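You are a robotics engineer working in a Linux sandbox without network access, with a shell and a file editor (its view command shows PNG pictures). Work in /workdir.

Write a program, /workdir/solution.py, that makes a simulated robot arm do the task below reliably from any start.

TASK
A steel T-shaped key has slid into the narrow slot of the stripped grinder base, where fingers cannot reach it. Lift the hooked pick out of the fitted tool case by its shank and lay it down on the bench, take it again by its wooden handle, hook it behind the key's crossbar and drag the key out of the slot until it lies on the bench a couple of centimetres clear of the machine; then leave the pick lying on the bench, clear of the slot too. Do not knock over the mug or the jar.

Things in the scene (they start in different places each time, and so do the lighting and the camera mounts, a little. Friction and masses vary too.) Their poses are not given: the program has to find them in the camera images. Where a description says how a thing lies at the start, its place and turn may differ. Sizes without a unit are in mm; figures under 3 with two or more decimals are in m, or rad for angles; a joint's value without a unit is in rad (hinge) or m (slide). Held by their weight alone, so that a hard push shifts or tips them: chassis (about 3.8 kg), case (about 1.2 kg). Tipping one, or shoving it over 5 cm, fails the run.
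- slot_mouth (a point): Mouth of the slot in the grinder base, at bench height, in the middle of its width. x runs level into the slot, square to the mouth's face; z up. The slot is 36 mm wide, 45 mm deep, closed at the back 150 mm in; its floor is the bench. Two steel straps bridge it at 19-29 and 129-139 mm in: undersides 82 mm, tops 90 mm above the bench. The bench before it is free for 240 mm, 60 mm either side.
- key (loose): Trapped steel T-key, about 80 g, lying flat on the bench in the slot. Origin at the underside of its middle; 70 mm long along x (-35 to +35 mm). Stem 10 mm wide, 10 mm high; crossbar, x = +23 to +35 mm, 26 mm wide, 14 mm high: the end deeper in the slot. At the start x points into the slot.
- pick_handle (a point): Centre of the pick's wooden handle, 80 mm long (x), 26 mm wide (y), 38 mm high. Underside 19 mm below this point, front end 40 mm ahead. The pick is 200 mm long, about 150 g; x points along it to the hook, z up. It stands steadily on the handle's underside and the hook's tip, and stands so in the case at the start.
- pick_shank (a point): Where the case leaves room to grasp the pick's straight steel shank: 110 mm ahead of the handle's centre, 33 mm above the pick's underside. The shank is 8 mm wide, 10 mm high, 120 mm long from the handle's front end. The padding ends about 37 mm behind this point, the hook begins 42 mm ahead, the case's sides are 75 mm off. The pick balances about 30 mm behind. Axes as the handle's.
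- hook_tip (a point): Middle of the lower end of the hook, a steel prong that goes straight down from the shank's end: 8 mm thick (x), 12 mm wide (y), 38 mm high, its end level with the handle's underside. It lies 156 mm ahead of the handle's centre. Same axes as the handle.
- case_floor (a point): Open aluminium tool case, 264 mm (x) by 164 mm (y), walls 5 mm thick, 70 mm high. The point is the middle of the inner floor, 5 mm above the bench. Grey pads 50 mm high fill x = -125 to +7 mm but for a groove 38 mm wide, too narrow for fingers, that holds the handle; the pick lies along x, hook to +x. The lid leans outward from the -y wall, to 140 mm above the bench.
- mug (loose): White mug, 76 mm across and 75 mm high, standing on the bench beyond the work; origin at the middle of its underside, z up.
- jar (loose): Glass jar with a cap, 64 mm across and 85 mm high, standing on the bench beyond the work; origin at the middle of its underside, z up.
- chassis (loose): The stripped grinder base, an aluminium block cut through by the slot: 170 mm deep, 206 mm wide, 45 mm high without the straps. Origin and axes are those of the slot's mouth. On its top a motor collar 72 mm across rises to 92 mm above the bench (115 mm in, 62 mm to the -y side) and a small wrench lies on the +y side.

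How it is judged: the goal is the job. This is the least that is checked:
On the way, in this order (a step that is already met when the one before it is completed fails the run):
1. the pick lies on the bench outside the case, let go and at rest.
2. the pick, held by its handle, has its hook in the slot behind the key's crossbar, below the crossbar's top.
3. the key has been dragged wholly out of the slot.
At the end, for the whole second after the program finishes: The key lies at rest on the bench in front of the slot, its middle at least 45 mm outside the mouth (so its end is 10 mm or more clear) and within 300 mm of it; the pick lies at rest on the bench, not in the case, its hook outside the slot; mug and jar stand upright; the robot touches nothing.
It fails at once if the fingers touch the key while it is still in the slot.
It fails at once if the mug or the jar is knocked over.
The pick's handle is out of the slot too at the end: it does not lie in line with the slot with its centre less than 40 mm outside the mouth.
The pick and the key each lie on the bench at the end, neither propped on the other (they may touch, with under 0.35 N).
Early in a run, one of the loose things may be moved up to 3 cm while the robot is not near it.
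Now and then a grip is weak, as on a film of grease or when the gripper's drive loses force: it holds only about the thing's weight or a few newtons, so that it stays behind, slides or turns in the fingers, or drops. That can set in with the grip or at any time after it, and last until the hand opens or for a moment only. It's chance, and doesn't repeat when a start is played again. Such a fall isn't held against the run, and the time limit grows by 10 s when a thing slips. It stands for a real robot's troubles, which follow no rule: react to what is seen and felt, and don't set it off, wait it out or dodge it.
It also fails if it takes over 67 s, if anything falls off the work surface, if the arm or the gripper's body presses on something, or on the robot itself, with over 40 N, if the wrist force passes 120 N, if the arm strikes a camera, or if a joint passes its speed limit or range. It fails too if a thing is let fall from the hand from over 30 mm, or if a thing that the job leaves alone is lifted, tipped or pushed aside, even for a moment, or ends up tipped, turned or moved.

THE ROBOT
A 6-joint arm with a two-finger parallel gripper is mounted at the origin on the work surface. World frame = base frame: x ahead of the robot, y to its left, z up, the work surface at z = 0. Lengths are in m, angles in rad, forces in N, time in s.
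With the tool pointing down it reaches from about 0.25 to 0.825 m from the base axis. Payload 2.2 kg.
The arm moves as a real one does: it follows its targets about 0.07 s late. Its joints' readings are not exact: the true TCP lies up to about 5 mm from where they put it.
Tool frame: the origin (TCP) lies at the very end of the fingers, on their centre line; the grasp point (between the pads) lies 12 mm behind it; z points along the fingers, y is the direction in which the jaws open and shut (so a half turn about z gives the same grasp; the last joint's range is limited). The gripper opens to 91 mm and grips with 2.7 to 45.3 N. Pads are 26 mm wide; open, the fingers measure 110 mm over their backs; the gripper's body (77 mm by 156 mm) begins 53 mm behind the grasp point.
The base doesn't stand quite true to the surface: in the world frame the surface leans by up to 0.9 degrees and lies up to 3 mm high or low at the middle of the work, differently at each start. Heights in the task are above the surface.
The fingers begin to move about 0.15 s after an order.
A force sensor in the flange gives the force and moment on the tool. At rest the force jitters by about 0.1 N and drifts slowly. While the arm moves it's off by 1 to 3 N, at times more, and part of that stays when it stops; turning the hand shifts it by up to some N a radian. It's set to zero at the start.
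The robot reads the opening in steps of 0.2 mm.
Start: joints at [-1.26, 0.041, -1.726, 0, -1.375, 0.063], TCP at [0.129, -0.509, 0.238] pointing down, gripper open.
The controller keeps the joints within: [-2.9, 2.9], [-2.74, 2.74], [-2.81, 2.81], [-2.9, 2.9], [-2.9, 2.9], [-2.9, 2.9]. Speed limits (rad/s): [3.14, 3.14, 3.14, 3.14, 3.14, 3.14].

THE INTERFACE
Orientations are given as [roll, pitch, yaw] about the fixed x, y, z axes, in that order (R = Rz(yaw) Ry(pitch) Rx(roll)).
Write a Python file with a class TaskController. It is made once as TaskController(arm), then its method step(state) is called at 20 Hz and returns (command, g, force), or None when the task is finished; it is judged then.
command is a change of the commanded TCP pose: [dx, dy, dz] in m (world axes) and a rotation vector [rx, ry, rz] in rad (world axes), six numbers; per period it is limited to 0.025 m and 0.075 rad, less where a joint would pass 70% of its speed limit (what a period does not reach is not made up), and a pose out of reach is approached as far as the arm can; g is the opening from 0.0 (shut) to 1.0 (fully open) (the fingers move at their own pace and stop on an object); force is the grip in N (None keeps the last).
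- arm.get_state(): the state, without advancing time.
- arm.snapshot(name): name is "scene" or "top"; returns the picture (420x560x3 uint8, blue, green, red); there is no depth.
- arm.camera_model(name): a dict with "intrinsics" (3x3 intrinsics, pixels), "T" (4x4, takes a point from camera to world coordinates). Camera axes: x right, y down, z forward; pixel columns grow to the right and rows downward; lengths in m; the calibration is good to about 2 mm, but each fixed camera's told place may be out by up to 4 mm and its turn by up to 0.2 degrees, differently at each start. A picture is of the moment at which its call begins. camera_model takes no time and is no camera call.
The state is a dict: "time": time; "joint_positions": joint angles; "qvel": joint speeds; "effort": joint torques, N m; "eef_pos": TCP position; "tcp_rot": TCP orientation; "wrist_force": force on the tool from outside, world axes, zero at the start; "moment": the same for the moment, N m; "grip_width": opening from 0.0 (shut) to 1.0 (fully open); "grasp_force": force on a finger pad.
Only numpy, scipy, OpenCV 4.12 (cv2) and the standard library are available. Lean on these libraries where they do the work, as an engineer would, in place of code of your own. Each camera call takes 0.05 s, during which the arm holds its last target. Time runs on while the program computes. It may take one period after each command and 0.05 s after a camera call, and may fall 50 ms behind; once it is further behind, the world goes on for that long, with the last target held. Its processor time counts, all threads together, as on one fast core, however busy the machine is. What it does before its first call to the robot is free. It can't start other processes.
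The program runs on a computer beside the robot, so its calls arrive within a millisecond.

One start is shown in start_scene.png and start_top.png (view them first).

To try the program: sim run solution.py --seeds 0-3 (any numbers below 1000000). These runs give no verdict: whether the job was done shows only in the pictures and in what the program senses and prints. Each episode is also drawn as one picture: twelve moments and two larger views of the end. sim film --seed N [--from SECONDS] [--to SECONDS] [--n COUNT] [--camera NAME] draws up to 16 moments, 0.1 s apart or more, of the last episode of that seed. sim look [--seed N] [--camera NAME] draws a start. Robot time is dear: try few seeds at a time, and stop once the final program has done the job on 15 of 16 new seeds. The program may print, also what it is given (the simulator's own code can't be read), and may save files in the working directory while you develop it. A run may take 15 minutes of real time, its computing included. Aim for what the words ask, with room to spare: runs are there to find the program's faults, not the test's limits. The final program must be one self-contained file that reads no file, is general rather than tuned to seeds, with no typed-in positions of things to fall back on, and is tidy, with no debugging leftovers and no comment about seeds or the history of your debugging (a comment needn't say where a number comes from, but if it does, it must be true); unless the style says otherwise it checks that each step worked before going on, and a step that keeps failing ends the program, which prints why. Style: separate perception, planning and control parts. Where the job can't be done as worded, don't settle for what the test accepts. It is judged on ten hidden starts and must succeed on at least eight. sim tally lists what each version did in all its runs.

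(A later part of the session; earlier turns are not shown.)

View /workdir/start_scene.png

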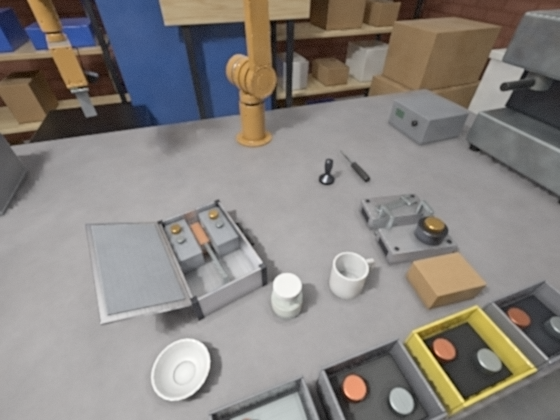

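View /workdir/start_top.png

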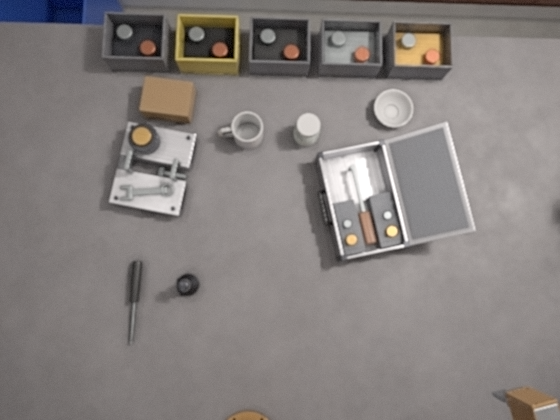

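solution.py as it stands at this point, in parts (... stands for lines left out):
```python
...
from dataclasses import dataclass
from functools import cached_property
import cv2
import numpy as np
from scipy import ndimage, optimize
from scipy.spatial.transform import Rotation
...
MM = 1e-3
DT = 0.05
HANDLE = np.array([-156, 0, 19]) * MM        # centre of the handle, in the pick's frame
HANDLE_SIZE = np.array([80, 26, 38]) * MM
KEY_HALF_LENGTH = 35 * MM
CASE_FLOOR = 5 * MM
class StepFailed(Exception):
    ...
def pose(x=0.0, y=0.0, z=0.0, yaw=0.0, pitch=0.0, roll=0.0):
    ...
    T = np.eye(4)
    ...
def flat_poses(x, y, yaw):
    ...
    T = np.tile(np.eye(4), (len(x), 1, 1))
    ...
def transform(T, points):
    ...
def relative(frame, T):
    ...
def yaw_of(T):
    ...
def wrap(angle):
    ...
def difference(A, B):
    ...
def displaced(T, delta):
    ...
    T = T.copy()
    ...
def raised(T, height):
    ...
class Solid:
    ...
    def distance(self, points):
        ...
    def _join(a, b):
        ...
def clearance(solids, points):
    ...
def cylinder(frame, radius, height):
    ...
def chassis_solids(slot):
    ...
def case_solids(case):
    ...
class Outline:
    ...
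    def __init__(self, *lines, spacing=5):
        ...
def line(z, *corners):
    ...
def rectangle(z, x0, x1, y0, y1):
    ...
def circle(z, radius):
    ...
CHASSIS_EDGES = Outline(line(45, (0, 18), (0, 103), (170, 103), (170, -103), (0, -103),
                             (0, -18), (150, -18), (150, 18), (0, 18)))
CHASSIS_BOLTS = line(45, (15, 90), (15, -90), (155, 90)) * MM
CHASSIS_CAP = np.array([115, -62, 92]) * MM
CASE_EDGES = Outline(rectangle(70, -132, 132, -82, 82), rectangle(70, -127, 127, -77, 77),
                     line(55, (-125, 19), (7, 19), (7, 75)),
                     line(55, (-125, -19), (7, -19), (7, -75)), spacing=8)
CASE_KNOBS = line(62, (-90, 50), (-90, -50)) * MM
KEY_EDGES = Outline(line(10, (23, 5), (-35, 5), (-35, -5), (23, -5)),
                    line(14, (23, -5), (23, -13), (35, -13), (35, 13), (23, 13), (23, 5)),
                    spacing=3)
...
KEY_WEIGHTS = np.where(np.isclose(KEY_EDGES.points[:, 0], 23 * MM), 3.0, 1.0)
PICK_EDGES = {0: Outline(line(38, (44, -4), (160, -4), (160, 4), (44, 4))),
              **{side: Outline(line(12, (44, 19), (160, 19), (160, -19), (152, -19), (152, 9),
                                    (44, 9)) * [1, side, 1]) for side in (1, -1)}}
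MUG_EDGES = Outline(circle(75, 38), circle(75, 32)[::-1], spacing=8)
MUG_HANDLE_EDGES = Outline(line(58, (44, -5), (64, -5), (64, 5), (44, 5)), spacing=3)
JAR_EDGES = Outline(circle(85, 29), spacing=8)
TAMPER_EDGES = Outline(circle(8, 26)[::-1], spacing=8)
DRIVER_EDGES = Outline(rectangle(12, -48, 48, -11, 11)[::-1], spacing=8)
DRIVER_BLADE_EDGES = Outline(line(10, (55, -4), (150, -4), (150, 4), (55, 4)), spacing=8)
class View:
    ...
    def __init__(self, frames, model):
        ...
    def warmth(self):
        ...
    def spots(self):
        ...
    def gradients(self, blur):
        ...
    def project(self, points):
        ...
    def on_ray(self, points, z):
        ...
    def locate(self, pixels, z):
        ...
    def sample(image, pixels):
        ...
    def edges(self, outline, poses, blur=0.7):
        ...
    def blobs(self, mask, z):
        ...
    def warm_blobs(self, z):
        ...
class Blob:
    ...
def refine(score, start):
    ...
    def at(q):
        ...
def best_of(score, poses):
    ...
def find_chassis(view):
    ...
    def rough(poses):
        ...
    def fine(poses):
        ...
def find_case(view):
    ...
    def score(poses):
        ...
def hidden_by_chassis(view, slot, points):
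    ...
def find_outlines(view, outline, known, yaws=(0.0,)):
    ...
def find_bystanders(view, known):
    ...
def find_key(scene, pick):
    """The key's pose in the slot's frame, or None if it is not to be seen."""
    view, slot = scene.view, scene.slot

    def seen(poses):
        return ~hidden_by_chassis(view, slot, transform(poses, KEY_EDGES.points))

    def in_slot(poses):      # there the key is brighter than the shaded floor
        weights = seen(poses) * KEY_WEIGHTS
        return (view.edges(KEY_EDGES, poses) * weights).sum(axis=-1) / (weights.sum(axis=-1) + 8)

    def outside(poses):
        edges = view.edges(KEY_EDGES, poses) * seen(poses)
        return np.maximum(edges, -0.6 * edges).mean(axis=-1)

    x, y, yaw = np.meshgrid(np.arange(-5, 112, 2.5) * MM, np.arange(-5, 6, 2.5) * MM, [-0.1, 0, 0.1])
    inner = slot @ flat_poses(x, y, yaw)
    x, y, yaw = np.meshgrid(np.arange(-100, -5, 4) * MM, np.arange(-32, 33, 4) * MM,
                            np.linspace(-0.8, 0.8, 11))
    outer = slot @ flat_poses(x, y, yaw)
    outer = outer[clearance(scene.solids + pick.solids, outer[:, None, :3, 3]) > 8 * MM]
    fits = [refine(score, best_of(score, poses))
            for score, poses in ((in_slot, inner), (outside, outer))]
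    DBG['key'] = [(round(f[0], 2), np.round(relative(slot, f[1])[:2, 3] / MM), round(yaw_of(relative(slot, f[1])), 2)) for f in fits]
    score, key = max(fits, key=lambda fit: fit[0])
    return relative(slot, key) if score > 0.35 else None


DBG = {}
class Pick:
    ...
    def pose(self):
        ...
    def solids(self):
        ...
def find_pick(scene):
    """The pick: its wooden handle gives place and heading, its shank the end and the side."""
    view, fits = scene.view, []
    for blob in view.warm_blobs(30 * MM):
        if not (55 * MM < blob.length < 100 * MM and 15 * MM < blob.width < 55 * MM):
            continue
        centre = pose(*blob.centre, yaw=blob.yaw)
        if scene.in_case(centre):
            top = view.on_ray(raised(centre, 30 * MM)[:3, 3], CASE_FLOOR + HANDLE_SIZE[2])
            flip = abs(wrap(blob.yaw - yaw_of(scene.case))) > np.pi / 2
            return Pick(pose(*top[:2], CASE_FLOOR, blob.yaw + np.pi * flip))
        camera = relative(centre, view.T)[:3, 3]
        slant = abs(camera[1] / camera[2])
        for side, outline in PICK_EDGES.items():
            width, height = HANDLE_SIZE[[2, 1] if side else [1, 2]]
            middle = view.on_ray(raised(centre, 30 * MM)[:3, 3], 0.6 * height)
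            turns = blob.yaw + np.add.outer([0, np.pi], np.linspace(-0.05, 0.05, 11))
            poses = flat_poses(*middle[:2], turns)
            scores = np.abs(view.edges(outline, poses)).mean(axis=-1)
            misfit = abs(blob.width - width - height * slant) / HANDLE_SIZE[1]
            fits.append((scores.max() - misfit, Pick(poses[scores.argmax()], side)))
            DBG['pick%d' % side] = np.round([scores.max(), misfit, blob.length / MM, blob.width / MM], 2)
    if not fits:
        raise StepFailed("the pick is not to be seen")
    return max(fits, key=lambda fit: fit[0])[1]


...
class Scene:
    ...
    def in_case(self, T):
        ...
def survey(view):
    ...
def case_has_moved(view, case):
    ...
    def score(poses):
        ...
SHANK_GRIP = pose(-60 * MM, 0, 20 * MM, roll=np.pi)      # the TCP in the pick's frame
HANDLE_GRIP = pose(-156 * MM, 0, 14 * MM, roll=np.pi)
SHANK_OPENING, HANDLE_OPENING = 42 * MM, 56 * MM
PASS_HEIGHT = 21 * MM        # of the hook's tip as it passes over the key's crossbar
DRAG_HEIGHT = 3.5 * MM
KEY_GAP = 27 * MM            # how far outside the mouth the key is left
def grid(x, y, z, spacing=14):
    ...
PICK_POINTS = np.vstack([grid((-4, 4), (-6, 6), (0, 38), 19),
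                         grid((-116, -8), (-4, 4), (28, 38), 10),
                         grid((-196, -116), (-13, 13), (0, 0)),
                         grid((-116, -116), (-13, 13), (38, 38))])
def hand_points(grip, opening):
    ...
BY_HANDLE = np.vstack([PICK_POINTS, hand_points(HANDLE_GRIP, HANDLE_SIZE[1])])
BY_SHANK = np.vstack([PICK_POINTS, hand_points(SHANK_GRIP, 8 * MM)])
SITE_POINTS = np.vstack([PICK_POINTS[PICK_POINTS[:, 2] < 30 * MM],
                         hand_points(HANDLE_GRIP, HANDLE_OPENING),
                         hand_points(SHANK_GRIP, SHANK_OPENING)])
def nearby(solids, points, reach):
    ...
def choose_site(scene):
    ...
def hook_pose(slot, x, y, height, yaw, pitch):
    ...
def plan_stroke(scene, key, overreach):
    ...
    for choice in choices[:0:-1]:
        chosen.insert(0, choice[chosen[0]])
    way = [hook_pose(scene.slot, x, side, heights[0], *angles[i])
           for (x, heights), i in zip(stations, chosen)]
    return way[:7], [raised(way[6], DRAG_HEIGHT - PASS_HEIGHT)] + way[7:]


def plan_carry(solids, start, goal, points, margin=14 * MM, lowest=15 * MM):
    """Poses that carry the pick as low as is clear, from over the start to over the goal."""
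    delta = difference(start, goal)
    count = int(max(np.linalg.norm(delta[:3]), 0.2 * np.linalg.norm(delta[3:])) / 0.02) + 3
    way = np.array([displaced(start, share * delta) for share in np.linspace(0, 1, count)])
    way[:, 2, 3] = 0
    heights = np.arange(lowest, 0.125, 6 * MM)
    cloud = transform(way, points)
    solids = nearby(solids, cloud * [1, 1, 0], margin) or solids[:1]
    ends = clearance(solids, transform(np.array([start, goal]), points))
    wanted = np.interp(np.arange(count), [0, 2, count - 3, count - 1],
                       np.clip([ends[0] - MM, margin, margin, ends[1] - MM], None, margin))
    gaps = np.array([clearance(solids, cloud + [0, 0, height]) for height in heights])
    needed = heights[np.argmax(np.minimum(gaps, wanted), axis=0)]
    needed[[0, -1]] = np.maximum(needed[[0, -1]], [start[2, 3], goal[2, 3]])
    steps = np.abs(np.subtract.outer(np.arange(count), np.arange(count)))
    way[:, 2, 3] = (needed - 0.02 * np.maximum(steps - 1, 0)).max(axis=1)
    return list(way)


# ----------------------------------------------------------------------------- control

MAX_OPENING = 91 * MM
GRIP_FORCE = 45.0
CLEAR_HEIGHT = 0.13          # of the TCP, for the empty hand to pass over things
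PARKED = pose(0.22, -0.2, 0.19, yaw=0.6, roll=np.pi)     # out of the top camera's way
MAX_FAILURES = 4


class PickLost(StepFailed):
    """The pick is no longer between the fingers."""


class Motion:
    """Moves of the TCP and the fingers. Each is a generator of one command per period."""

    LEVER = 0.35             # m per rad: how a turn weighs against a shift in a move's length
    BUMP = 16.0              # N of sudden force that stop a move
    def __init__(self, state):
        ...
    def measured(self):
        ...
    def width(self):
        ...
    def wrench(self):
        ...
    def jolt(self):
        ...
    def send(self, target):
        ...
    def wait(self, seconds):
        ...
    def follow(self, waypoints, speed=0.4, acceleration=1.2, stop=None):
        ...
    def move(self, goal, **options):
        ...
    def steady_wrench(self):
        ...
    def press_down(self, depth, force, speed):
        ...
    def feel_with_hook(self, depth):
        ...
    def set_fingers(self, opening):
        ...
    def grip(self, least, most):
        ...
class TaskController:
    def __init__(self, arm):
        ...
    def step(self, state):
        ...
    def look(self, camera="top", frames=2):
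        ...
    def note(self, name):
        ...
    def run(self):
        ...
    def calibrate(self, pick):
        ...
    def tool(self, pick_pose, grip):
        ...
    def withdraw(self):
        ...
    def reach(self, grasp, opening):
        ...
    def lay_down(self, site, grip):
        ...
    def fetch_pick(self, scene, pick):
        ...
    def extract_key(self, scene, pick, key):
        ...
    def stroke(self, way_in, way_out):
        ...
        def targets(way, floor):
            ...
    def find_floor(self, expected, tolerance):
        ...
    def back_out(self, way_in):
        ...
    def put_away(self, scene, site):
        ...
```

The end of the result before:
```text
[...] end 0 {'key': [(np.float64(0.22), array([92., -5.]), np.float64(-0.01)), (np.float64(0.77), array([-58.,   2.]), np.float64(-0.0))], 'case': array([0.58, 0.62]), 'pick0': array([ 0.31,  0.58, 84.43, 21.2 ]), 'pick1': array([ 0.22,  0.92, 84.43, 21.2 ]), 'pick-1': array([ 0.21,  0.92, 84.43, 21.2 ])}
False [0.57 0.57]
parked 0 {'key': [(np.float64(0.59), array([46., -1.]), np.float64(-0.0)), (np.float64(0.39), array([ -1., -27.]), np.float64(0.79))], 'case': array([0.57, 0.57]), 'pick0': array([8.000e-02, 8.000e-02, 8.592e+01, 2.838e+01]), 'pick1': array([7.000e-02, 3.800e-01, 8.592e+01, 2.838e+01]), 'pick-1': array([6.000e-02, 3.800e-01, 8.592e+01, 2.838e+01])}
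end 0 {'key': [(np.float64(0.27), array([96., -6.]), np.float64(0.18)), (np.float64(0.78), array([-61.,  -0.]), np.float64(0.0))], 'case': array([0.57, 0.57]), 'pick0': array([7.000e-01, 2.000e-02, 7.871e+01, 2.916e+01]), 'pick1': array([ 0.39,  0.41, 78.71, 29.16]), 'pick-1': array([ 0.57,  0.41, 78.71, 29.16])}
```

```bash
cd /workdir; python3 - <<'E'
s=open('p1.py').read()
s=s.replace("""    outer = outer[clearance(scene.solids + pick.solids, outer[:, None, :3, 3]) > 8 * MM]
""","""    spine = transform(outer, line(5, (-30, 0), (0, 0), (30, 0)) * MM)
    outer = outer[clearance(scene.solids + pick.solids, spine) > 4 * MM]
""").replace("return np.maximum(edges, -0.6 * edges).mean(axis=-1)","return np.maximum(edges, -0.6 * edges).mean(axis=-1) - 0.08")
s=s.replace("DBG['pick%d' % side] = ","if blob.centre[0] > 0.2: DBG['pick%d' % side] = ")
open('p1.py','w').write(s)
s=open('p2.py').read()
a=s.index('def plan_carry');b=s.index('# ------',a)
s=s[:a]+'''def plan_carry(solids, start, goal, points, margin=14 * MM, lowest=15 * MM):
    """Poses that carry the pick as low as is clear, from over the start to over the goal.

    The way is straight, or bowed to one side if that saves going over something.
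    """
    delta = difference(start, goal)
    count = int(max(np.linalg.norm(delta[:3]), 0.2 * np.linalg.norm(delta[3:])) / 0.02) + 4
    shares = np.linspace(0, 1, count)
    straight = np.array([displaced(start, share * delta) for share in shares])
    straight[:, 2, 3] = 0
    aside = np.array([-delta[1], delta[0], 0]) / (np.hypot(*delta[:2]) + MM)
    ends = clearance(solids, transform(np.array([start, goal]), points))
    wanted = np.interp(np.arange(count), [0, 1.4, count - 2.4, count - 1],
                       np.minimum([ends[0] - MM, margin, margin, ends[1] - MM], margin))
    heights = np.arange(lowest, 0.125, 8 * MM)
    steps = np.abs(np.subtract.outer(np.arange(count), np.arange(count)))
    options = []
    for bow in np.array([0, 25, -25, 50, -50]) * MM:
        way = straight.copy()
        way[:, :3, 3] += np.outer(bow * np.sin(np.pi * shares), aside)
        cloud = transform(way, points)
        near = nearby(solids, cloud * [1, 1, 0], margin) or solids[:1]
        gaps = np.array([clearance(near, cloud + [0, 0, height]) for height in heights])
        needed = heights[np.argmax(np.minimum(gaps, wanted), axis=0)]
        needed[[0, -1]] = np.maximum(needed[[0, -1]], [start[2, 3], goal[2, 3]])
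        way[:, 2, 3] = (needed - 0.02 * np.maximum(steps - 1, 0)).max(axis=1)
        options.append((way[:, 2, 3].mean() + 0.15 * abs(bow), list(way)))
        if needed.max() < max(start[2, 3], goal[2, 3], lowest) + 10 * MM:
            break
    return min(options, key=lambda option: option[0])[1]


'''+s[b:]
open('p2.py','w').write(s)
E
cat p1.py p2.py > solution.py; cat solution.py tail.py > dev.py; OMP_NUM_THREADS=1 python3 t2.py | grep -v "h 2[12] " | cut -c1-330; sim run dev.py --seeds 2-11 > r.log; sed 's/np.float64//g;s/array//g' r.log | cut -c1-260
```

```text
1 [-74.   0.   0.] [(0.59), (0.29)] 46 site [-40.  80.] -0.2 p [30 21  6  6 12 24 30] y [0 0 0 0 0 0 0] clr 11 11 13 15 h 31 86 0.39
5 [-68.  -1.   0.] [(0.68), (0.34)] 44 site [-20. 140.] 0.2 p [6 6 6 6 9 9 9] y [0 0 0 0 0 0 0] clr 12 12 14 15 h 31 86 0.41
10 [-70.  -0.   1.] [(0.58), (0.27)] 51 site [-20. 140.] 0.0 p [ 6  6  6  9  9  9 12] y [-12   0  -4  -4  -4   0 -12] clr 9 9 14 15 h 47 86 0.38
11 [-72.  -2.   2.] [(0.72), (0.35)] 43 site [-40. -80.] -0.0 p [12  9  9 12 21 18 12] y [0 0 0 0 0 0 0] clr 6 11 16 15 h 23 86 0.35
26 [-73.  -1.   0.] [(0.65), (0.13)] 56 site [-40.  80.] -0.3 p [33 21  9  6 15 27 33] y [0 0 0 0 0 0 0] clr 11 8 14 15 h 39 86 0.4
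27 [-68.  -1.  -1.] [(0.74), (0.25)] 59 site [ 20. 200.] -0.3 p [27 15  6  6 12 21 27] y [0 0 0 0 0 0 0] clr 8 7 16 15 h 63 86 0.44
28 [-71.  -1.  -1.] [(0.75), (0.27)] 42 site [-40.  80.] -0.0 p [9 6 6 6 9 9 9] y [0 0 0 0 0 0 0] clr 12 12 15 15 h 23 86 0.38
29 [-66.  -2.   1.] [(0.77), (0.3)] 44 site [  0. 140.] 0.0 p [6 6 6 6 6 6 6] y [0 0 0 0 0 0 0] clr 10 10 17 15 h 63 86 0.4
33 [-68.  -2.   1.] [(0.67), (0.24)] 52 site [-40.  80.] 0.0 p [9 6 6 6 6 6 6] y [0 0 0 0 0 0 0] clr 11 11 15 15 h 23 86 0.39
42 [-70.  -1.  -1.] [(0.56), (0.24)] 42 site [  0. 140.] -0.0 p [27 24 12  6 21 33 36] y [-12   0   0   0   0   0  -4] clr 10 10 14 15 h 47 86 0.41
46 [-75.  -1.   1.] [(0.72), (0.29)] 58 site [-40.  80.] -0.0 p [9 6 6 6 6 6 9] y [-8  0  0  0  0  0 -8] clr 9 8 14 15 h 23 86 0.39
False [0.58 0.62]
parked 0 {'key': [(np.float64(0.72), array([57.,  3.]), np.float64(0.03)), (np.float64(0.28), array([-11., -26.]), np.float64(0.82))], 'case': array([0.58, 0.62]), 'pick0': array([7.800e-01, 2.000e-02, 8.014e+01, 2.710e+01]), 'pick1': array([ 0.32,  0.44, 80.14, 27.1 ]), 'pick-1': array([ 0.4 ,  0.44, 80.14, 27.1 ])}
end 0 {'key': [(np.float64(0.22), array([92., -5.]), np.float64(-0.01)), (np.float64(0.69), array([-58.,   2.]), np.float64(-0.0))], 'case': array([0.58, 0.62]), 'pick0': array([7.900e-01, 1.000e-02, 8.045e+01, 2.692e+01]), 'pick1': array([ 0.32,  0.45, 80.45, 26.92]), 'pick-1': array([ 0.44,  0.45, 80.45, 26.92])}
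False [0.57 0.57]
parked 0 {'key': [(np.float64(0.59), array([46., -1.]), np.float64(-0.0)), (np.float64(0.31), array([ -1., -27.]), np.float64(0.79))], 'case': array([0.57, 0.57]), 'pick0': array([8.000e-02, 8.000e-02, 8.592e+01, 2.838e+01]), 'pick1': array([7.000e-02, 3.800e-01, 8.592e+01, 2.838e+01]), 'pick-1': array([6.000e-02, 3.800e-01, 8.5
end 0 {'key': [(np.float64(0.27), array([96., -6.]), np.float64(0.18)), (np.float64(0.7), array([-61.,  -0.]), np.float64(0.0))], 'case': array([0.57, 0.57]), 'pick0': array([7.000e-01, 2.000e-02, 7.871e+01, 2.916e+01]), 'pick1': array([ 0.39,  0.41, 78.71, 29.16]), 'pick-1': array([ 0.57,  0.41, 78.71, 29.16])}
seed 2: ran (27.67 s, 1.32 s of it while the program computed)
  peaks (forces smoothed over 0.04 s; joint_speed as a share of its limit): {'wrist_N': 15.69, 'joint_speed': 0.42}
  printed:
    4.12 gripped w 7.7 [-0.018  1.967  1.115 -0.022 -0.002 -0.003]
    7.78 laid w 7.7 [-5.954  1.645 14.901  0.142  0.433  0.049]
    calib [-1.6 -3.9 -3.6] -0.1
    {'case': ([0.54, 0.56]), 'pick0': ([8.100e-01, 7.000e-02, 8.150e+01, 2.778e+01]), 'pick1': ([ 0.42,  0.39, 81.5 , 27.78]), 'pick-1': ([ 0.42,  0.39, 81.5 , 27.78]), 'key': [((0.71), ([54.,  3.]), (-0.01)), ((0.31), ([-12., -12.]), (0.34))]}
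    13.33 gripped w 25.8 [-3.777  2.542  1.945  0.025  0.04   0.026]
    15.83 entry -1.0 w 25.8 [-3.672  2.778  2.186  0.432 -0.108  0.059]
    18.88 in -0.0 w 25.8 [-3.175  2.643  1.86   0.432 -0.1    0.064]
    21.18 dragged w 25.8 [-3.941  3.088 -1.602  0.016 -0.031  0.021]
    23.68 laid w 25.8 [-5.47   3.024 15.726  0.1    0.571  0.027]
    calib [ 0.4 -3.8 -1.2] -0.3
    {'case': ([0.54, 0.56]), 'pick0': ([8.200e-01, 7.000e-02, 8.269e+01, 2.787e+01]), 'pick1': ([ 0.47,  0.39, 82.69, 27.87]), 'pick-1': ([ 0.4 ,  0.39, 82.69, 27.87]), 'key': [((0.33), ([17.,  9.]), (-0.12)), ((0.65), ([-59.,  -1.]), (-0.0))]}
    Done: the key is out and the pick lies on the bench.
    saved 32029c
seed 3: ran (28.18 s, 1.33 s of it while the program computed)
  peaks (forces smoothed over 0.04 s; joint_speed as a share of its limit): {'wrist_N': 13.82, 'joint_speed': 0.34}
  printed:
    4.13 gripped w 7.7 [-3.082 -0.088 -0.521  0.035  0.051 -0.009]
    8.03 laid w 7.7 [-5.578 -0.872 11.524  0.086  0.523 -0.031]
    calib [-2.8 -3.  -1.2] 0.0
    {'case': ([0.54, 0.58]), 'pick0': ([7.700e-01, 3.000e-02, 7.880e+01, 2.647e+01]), 'pick1': ([ 0.61,  0.48, 78.8 , 26.47]), 'pick-1': ([ 0.36,  0.48, 78.8 , 26.47]), 'key': [((0.71), ([55., -1.]), (-0.01)), ((0.31), ([-19.,  19.]), (-0.62))]}
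    13.53 gripped w 25.6 [-3.231e+00 -1.522e+00 -5.930e-01  1.000e-03  3.300e-02  2.800e-02]
    16.18 entry 0.0 w 25.6 [-3.392 -3.351  1.606  0.353  0.009  0.047]
    19.23 in 1.0 w 25.6 [-3.78  -3.028  1.154  0.302  0.007  0.04 ]
    21.53 dragged w 25.6 [-3.456 -1.607 -2.296  0.01   0.043  0.012]
    24.23 laid w 25.6 [-6.134 -0.414 12.919  0.171  0.616  0.026]
    calib [-0.2 -3.3  0. ] -0.0
    {'case': ([0.54, 0.58]), 'pick0': ([7.900e-01, 2.000e-02, 7.848e+01, 2.675e+01]), 'pick1': ([ 0.6 ,  0.47, 78.48, 26.75]), 'pick-1': ([ 0.35,  0.47, 78.48, 26.75]), 'key': [((0.36), ([1., 6.]), (0.1)), ((0.57), ([-59.,  -2.]), (-0.0))]}
    Done: the key is out and the pick lies on the bench.
    saved 93bf15
seed 4: ran (29.12 s, 1.32 s of it while the program computed)
  peaks (forces smoothed over 0.04 s; joint_speed as a share of its limit): {'wrist_N': 13.39, 'joint_speed': 0.45}
  printed:
    4.03 gripped w 7.7 [ 5.604 -0.853  0.82   0.037 -0.226  0.035]
    8.28 laid w 7.7 [ 8.072  1.404 10.567 -0.173 -0.029  0.119]
    calib [ 6.  -1.6  1.8] 0.2
    {'case': ([0.59, 0.6 ]), 'pick0': ([8.000e-02, 3.600e-01, 9.005e+01, 3.852e+01]), 'pick1': ([1.100e-01, 6.000e-02, 9.005e+01, 3.852e+01]), 'pick-1': ([4.000e-02, 6.000e-02, 9.005e+01, 3.852e+01]), 'key': [((0.6), ([53., -1.]), (-0.12)), ((0.29), ([ 2., 19.
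    14.42 gripped w 25.8 [ 9.071  3.776  1.402  0.195 -0.274  0.098]
    17.02 entry -3.0 w 25.8 [ 8.299  2.499  3.071  0.557 -0.34   0.146]
    20.12 in -3.0 w 25.8 [ 8.305  3.413  1.514  0.501 -0.287  0.191]
    22.37 dragged w 25.8 [10.42   4.201 -1.62   0.163 -0.269  0.14 ]
    24.87 laid w 25.8 [ 6.6300e+00  2.3510e+00  1.2969e+01 -7.0000e-03  2.9600e-01  1.2200e-01]
    calib [ 0.7 -1.7  1.5] 0.5
    {'case': ([0.59, 0.6 ]), 'pick0': ([7.000e-02, 2.900e-01, 8.699e+01, 3.601e+01]), 'pick1': ([ 0.11,  0.14, 86.99, 36.01]), 'pick-1': ([4.000e-02, 1.400e-01, 8.699e+01, 3.601e+01]), 'key': [((0.31), ([21., -5.]), (0.01)), ((0.53), ([-64.,  -1.]), (0.0))]}
    Done: the key is out and the pick lies on the bench.
    saved a9627a
seed 5: ran (29.46 s, 1.36 s of it while the program computed)
  peaks (forces smoothed over 0.04 s; joint_speed as a share of its limit): {'wrist_N': 10.15, 'joint_speed': 0.42}
  printed:
    4.27 gripped w 7.7 [-1.925 -4.833  0.897 -0.225  0.095  0.21 ]
    8.42 laid w 7.7 [ 1.989e+00 -8.454e+00  6.567e+00 -1.920e-01 -8.000e-03  3.230e-01]
    calib [-1.  -4.6 -3. ] 0.8
    {'case': ([0.59, 0.61]), 'pick0': ([7.400e-01, 7.000e-02, 7.857e+01, 2.749e+01]), 'pick1': ([ 0.29,  0.49, 78.57, 27.49]), 'pick-1': ([ 0.5 ,  0.49, 78.57, 27.49]), 'key': [((0.68), ([45.,  1.]), (-0.03)), ((0.34), ([ -7., -16.]), (0.38))]}
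    14.48 gripped w 25.8 [ 1.994 -7.489  1.22  -0.447 -0.094  0.277]
    17.23 entry -3.0 w 25.8 [ 1.473 -6.742  2.241  0.048 -0.138  0.267]
    20.13 in -1.0 w 25.8 [ 1.164 -6.414  1.495 -0.026 -0.075  0.287]
    22.28 dragged w 25.8 [ 1.487 -4.711 -0.645 -0.245 -0.053  0.247]
    25.13 laid w 25.8 [ 0.845 -7.32  10.092 -0.445  0.259  0.297]
    calib [ 0.  -4.1 -0.9] -0.3
    {'case': ([0.59, 0.61]), 'pick0': ([7.500e-01, 5.000e-02, 7.931e+01, 2.790e+01]), 'pick1': ([ 0.3 ,  0.47, 79.31, 27.9 ]), 'pick-1': ([ 0.51,  0.47, 79.31, 27.9 ]), 'key': [((0.5), ([86., -7.]), (-0.1)), ((0.6), ([-62.,  -1.]), (-0.02))]}
    Done: the key is out and the pick lies on the bench.
    saved 4d8e9f
seed 6: ran (38.52 s, 1.77 s of it while the program computed)
  peaks (forces smoothed over 0.04 s; joint_speed as a share of its limit): {'wrist_N': 16.41, 'joint_speed': 0.43}
  printed:
    4.32 gripped w 7.7 [-7.018 -2.635  0.108 -0.045  0.197 -0.186]
    8.17 laid w 7.7 [-7.0920e+00 -1.0073e+01  6.5350e+00  7.0000e-03  2.4200e-01 -3.7700e-01]
    calib [ 0.3 -3.9 -1.2] 1.0
    {'case': ([0.52, 0.54]), 'pick0': ([ 0.72,  0.11, 78.44, 30.63]), 'pick1': ([ 0.39,  0.33, 78.44, 30.63]), 'pick-1': ([ 0.41,  0.33, 78.44, 30.63]), 'key': [((0.73), ([59.,  1.]), (-0.0)), ((0.2), ([ -6., -21.]), (0.9))]}
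    14.18 gripped w 25.8 [-5.659 -9.078  1.528 -0.265  0.151 -0.395]
    17.52 laid w 25.8 [-7.418 -9.878 16.409  0.29   0.526 -0.36 ]
    At 18.2 s: the hook touched down 19 mm too high.
    18.23 failed w 55.6 [-6.331 -8.526 -0.225 -0.228  0.186 -0.369]
    calib [ 1.1 -2.2 -4.8] 0.6
    {'case': ([0.52, 0.54]), 'pick0': ([ 0.69,  0.1 , 78.82, 30.06]), 'pick1': ([ 0.37,  0.35, 78.82, 30.06]), 'pick-1': ([ 0.4 ,  0.35, 78.82, 30.06]), 'key': [((0.73), ([59.,  1.]), (-0.0)), ((0.21), ([-4., 13.]), (-0.87))]}
    23.50 gripped w 25.8 [-6.05  -9.     1.723 -0.254  0.167 -0.395]
    26.15 entry -3.0 w 25.8 [-6.274 -9.593  2.197  0.153  0.096 -0.398]
    29.30 in -3.0 w 25.8 [-6.767 -9.179  2.334  0.127  0.111 -0.409]
    31.70 dragged w 25.8 [-6.963 -8.238 -0.945 -0.181  0.176 -0.402]
    34.30 laid w 25.8 [-7.025 -8.668 11.312 -0.298  0.592 -0.373]
    calib [-0.2 -3.2 -1.8] 0.4
    {'case': ([0.52, 0.54]), 'pick0': ([ 0.72,  0.1 , 78.45, 30.22]), 'pick1': ([ 0.39,  0.34, 78.45, 30.22]), 'pick-1': ([ 0.41,  0.34, 78.45, 30.22]), 'key': [((0.27), ([19., -4.]), (0.0)), ((0.61), ([-62.,  -1.]), (-0.02))]}
    Done: the key is out and the pick lies on the bench.
    saved b88010
seed 7: ran (28.62 s, 1.32 s of it while the program computed)
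  peaks (forces smoothed over 0.04 s; joint_speed as a share of its limit): {'wrist_N': 12.24, 'joint_speed': 0.42}
  printed:
    4.09 gripped w 7.7 [-4.25   1.528 -0.031  0.032  0.125  0.055]
    7.89 laid w 7.7 [-8.525 -2.689 12.546 -0.027  0.581  0.1  ]
    calib [-0.4 -1.3 -5.4] -0.5
    {'case': ([0.53, 0.55]), 'pick0': ([7.600e-01, 3.000e-02, 7.827e+01, 2.957e+01]), 'pick1': ([ 0.39,  0.4 , 78.27, 29.57]), 'pick-1': ([ 0.41,  0.4 , 78.27, 29.57]), 'key': [((0.7), ([48.,  2.]), (0.07)), ((0.37), ([ -3., -25.]), (1.34))]}
    13.94 gripped w 25.8 [-6.253 -1.891  1.028 -0.012  0.187  0.096]
    16.49 entry 0.0 w 25.8 [-6.175 -2.127  2.529  0.397  0.1    0.091]
    19.49 in 1.0 w 25.8 [-6.403 -1.56   2.081  0.519  0.161  0.157]
    21.69 dragged w 25.8 [-5.928 -1.276 -0.713  0.029  0.141  0.065]
    24.34 laid w 25.8 [-8.307 -1.458 11.453 -0.051  0.64   0.07 ]
    calib [ 0.4 -0.8 -2.1] -1.0
    {'case': ([0.53, 0.55]), 'pick0': ([7.600e-01, 2.000e-02, 7.865e+01, 2.911e+01]), 'pick1': ([ 0.39,  0.41, 78.65, 29.11]), 'pick-1': ([ 0.41,  0.41, 78.65, 29.11]), 'key': [((0.28), ([95.,  0.]), (0.1)), ((0.63), ([-61.,  -0.]), (-0.0))]}
    Done: the key is out and the pick lies on the bench.
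    saved 938866
seed 8: ran (30.37 s, 1.37 s of it while the program computed)
  peaks (forces smoothed over 0.04 s; joint_speed as a share of its limit): {'wrist_N': 12.01, 'joint_speed': 0.31}
  printed:
    4.03 gripped w 7.7 [ 8.857  0.855  0.036  0.048 -0.049 -0.106]
    8.83 laid w 7.7 [ 7.491 11.314 10.967  0.27   0.354  0.061]
    calib [-1.5 -3.8  0.6] 0.8
    {'case': ([0.58, 0.61]), 'pick0': ([8.800e-01, 5.000e-02, 7.787e+01, 2.948e+01]), 'pick1': ([ 0.45,  0.38, 77.87, 29.48]), 'pick-1': ([ 0.44,  0.38, 77.87, 29.48]), 'key': [((0.75), ([58.,  0.]), (0.01)), ((0.23), ([-7., 22.]), (-1.08))]}
    14.93 gripped w 25.8 [ 9.177 11.797  1.033  0.027  0.019  0.061]
    17.57 entry -2.0 w 25.8 [8.7670e+00 1.1184e+01 5.4200e-01 3.0500e-01 5.0000e-03 6.0000e-03]
    20.73 in -2.0 w 25.8 [9.063e+00 1.137e+01 4.000e-02 2.800e-01 6.000e-03 1.700e-02]
    23.07 dragged w 25.8 [ 8.817 12.19  -1.611  0.027  0.026  0.033]
    26.02 laid w 25.8 [ 7.706 12.336 12.279  0.152  0.415  0.046]
    calib [-1.  -2.9  0.3] -0.0
    {'case': ([0.58, 0.61]), 'pick0': ([7.300e-01, 7.000e-02, 7.651e+01, 2.796e+01]), 'pick1': ([ 0.4 ,  0.39, 76.51, 27.96]), 'pick-1': ([ 0.39,  0.39, 76.51, 27.96]), 'key': [((0.25), ([ 0., -5.]), (-0.0)), ((0.72), ([-63.,   0.]), (-0.01))]}
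    Done: the key is out and the pick lies on the bench.
    saved 11a640
seed 9: ran (29.5 s, 1.3 s of it while the program computed)
  peaks (forces smoothed over 0.04 s; joint_speed as a share of its limit): {'wrist_N': 8.86, 'joint_speed': 0.37}
  printed:
    4.21 gripped w 7.7 [-2.35   4.294 -0.768 -0.009 -0.021 -0.045]
    8.56 laid w 7.7 [-8.555  1.387  7.308  0.191  0.226 -0.103]
    calib [-2.1 -8.8  2.4] 1.3
    {'case': ([0.55, 0.59]), 'pick0': ([7.800e-01, 5.000e-02, 7.826e+01, 2.887e+01]), 'pick1': ([ 0.27,  0.46, 78.26, 28.87]), 'pick-1': ([ 0.51,  0.46, 78.26, 28.87]), 'key': [((0.65), ([55.,  2.]), (0.02)), ((0.36), ([-22., -19.]), (0.64))]}
    14.64 gripped w 26.0 [-6.666  2.478  1.208  0.074 -0.044 -0.117]
    17.19 entry -3.0 w 26.0 [-6.968  2.278  0.113  0.305 -0.094 -0.159]
    20.34 in -4.0 w 26.0 [-6.748  2.111  0.17   0.32  -0.09  -0.158]
    22.69 dragged w 26.0 [-7.402  2.571 -2.984  0.035 -0.058 -0.135]
    25.19 laid w 26.0 [-8.532  3.395  8.478  0.015  0.295 -0.138]
    calib [-0.4 -7.7  1.8] -0.4
    {'case': ([0.55, 0.59]), 'pick0': ([8.300e-01, 1.000e-02, 7.898e+01, 2.955e+01]), 'pick1': ([ 0.26,  0.43, 78.98, 29.55]), 'pick-1': ([ 0.62,  0.43, 78.98, 29.55]), 'key': [((0.38), ([13., -6.]), (0.16)), ((0.7), ([-60.,   4.]), (-0.01))]}
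    Done: the key is out and the pick lies on the bench.
    saved b3d52d
seed 10: ran (30.23 s, 1.28 s of it while the program computed)
  peaks (forces smoothed over 0.04 s; joint_speed as a share of its limit): {'wrist_N': 14.98, 'joint_speed': 0.33}
  printed:
    4.28 gripped w 7.7 [ 1.981 -3.399  1.551  0.052  0.066  0.119]
    8.18 laid w 7.7 [ 3.319 -2.828  8.708  0.31   0.212  0.13 ]
    calib [ 2.8 -2.5 -1.2] 1.7
    {'case': ([0.57, 0.61]), 'pick0': ([5.000e-01, 4.000e-02, 7.857e+01, 3.055e+01]), 'pick1': ([ 0.34,  0.38, 78.57, 30.55]), 'pick-1': ([ 0.53,  0.38, 78.57, 30.55]), 'key': [((0.58), ([51., -3.]), (0.05)), ((0.25), ([-39., -10.]), (-0.58))]}
    13.97 gripped w 26.0 [ 4.926 -1.965  2.441  0.015  0.136  0.101]
    17.07 entry -4.0 w 26.0 [ 3.559 -3.021  1.142  0.293 -0.068  0.055]
    25.98 laid w 25.8 [ 2.436 -2.897 14.948  0.704  0.412  0.071]
    At 26.7 s: the hook touched down 18 mm too high.
    26.68 failed w 55.6 [ 4.952 -2.493 -0.165  0.077  0.107  0.094]
    calib [-0.2 -0.8 -1.2] 1.1
    {'case': ([0.57, 0.61]), 'pick0': ([5.200e-01, 3.000e-02, 7.853e+01, 3.023e+01]), 'pick1': ([ 0.33,  0.39, 78.53, 30.23]), 'pick-1': ([ 0.46,  0.39, 78.53, 30.23]), 'key': [((0.27), ([ 5., -7.]), (-0.0)), ((0.41), ([-105.,   -7.]), (0.31))]}
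    Done: the key is out and the pick lies on the bench.
    saved c2be78
seed 11: ran (30.42 s, 1.22 s of it while the program computed)
  peaks (forces smoothed over 0.04 s; joint_speed as a share of its limit): {'wrist_N': 17.66, 'joint_speed': 0.43}
  printed:
    4.23 gripped w 7.7 [3.246e+00 1.896e+00 9.690e-01 3.000e-03 7.000e-03 1.000e-03]
    8.78 laid w 7.7 [-0.685  4.334 13.902 -0.281  0.489 -0.055]
    calib [4.9 0.6 3.6] 0.5
    {'case': ([0.55, 0.58]), 'pick0': ([ 0.64,  0.1 , 81.05, 28.77]), 'pick1': ([ 0.31,  0.36, 81.05, 28.77]), 'pick-1': ([ 0.47,  0.36, 81.05, 28.77]), 'key': [((0.67), ([44.,  1.]), (-0.1)), ((0.25), ([-7., 21.]), (-0.93))]}
    14.69 gripped w 25.8 [ 1.975  4.738  1.599  0.02  -0.007 -0.025]
    17.19 entry -2.0 w 25.8 [ 1.633  3.565  1.81   0.398 -0.03  -0.013]
    20.44 in -3.0 w 25.8 [ 2.043  4.537  1.367  0.418 -0.096 -0.015]
    23.84 dragged w 25.8 [ 1.087  5.778 -1.24   0.038  0.006 -0.023]
    26.44 laid w 25.8 [-1.165  4.533 17.773  0.114  0.681 -0.03 ]
    calib [1.8 0.6 2.4] 0.0
    {'case': ([0.55, 0.58]), 'pick0': ([6.500e-01, 3.000e-02, 7.706e+01, 2.736e+01]), 'pick1': ([ 0.36,  0.43, 77.06, 27.36]), 'pick-1': ([ 0.52,  0.43, 77.06, 27.36]), 'key': [((0.28), ([17., -4.]), (0.0)), ((0.63), ([-64.,  -9.]), (0.2))]}
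    Done: the key is out and the pick lies on the bench.
    saved 81704b
seed 2 drawn, picture: /workdir/pics/film_60_2.png
seed 3 drawn, picture: /workdir/pics/film_60_3.png
seed 4 drawn, picture: /workdir/pics/film_60_4.png
seed 5 drawn, picture: /workdir/pics/film_60_5.png
seed 6 drawn, picture: /workdir/pics/film_60_6.png
seed 7 drawn, picture: /workdir/pics/film_60_7.png
seed 8 drawn, picture: /workdir/pics/film_60_8.png
seed 9 drawn, picture: /workdir/pics/film_60_9.png
seed 10 drawn, picture: /workdir/pics/film_60_10.png
seed 11 drawn, picture: /workdir/pics/film_60_11.png
10 run
```

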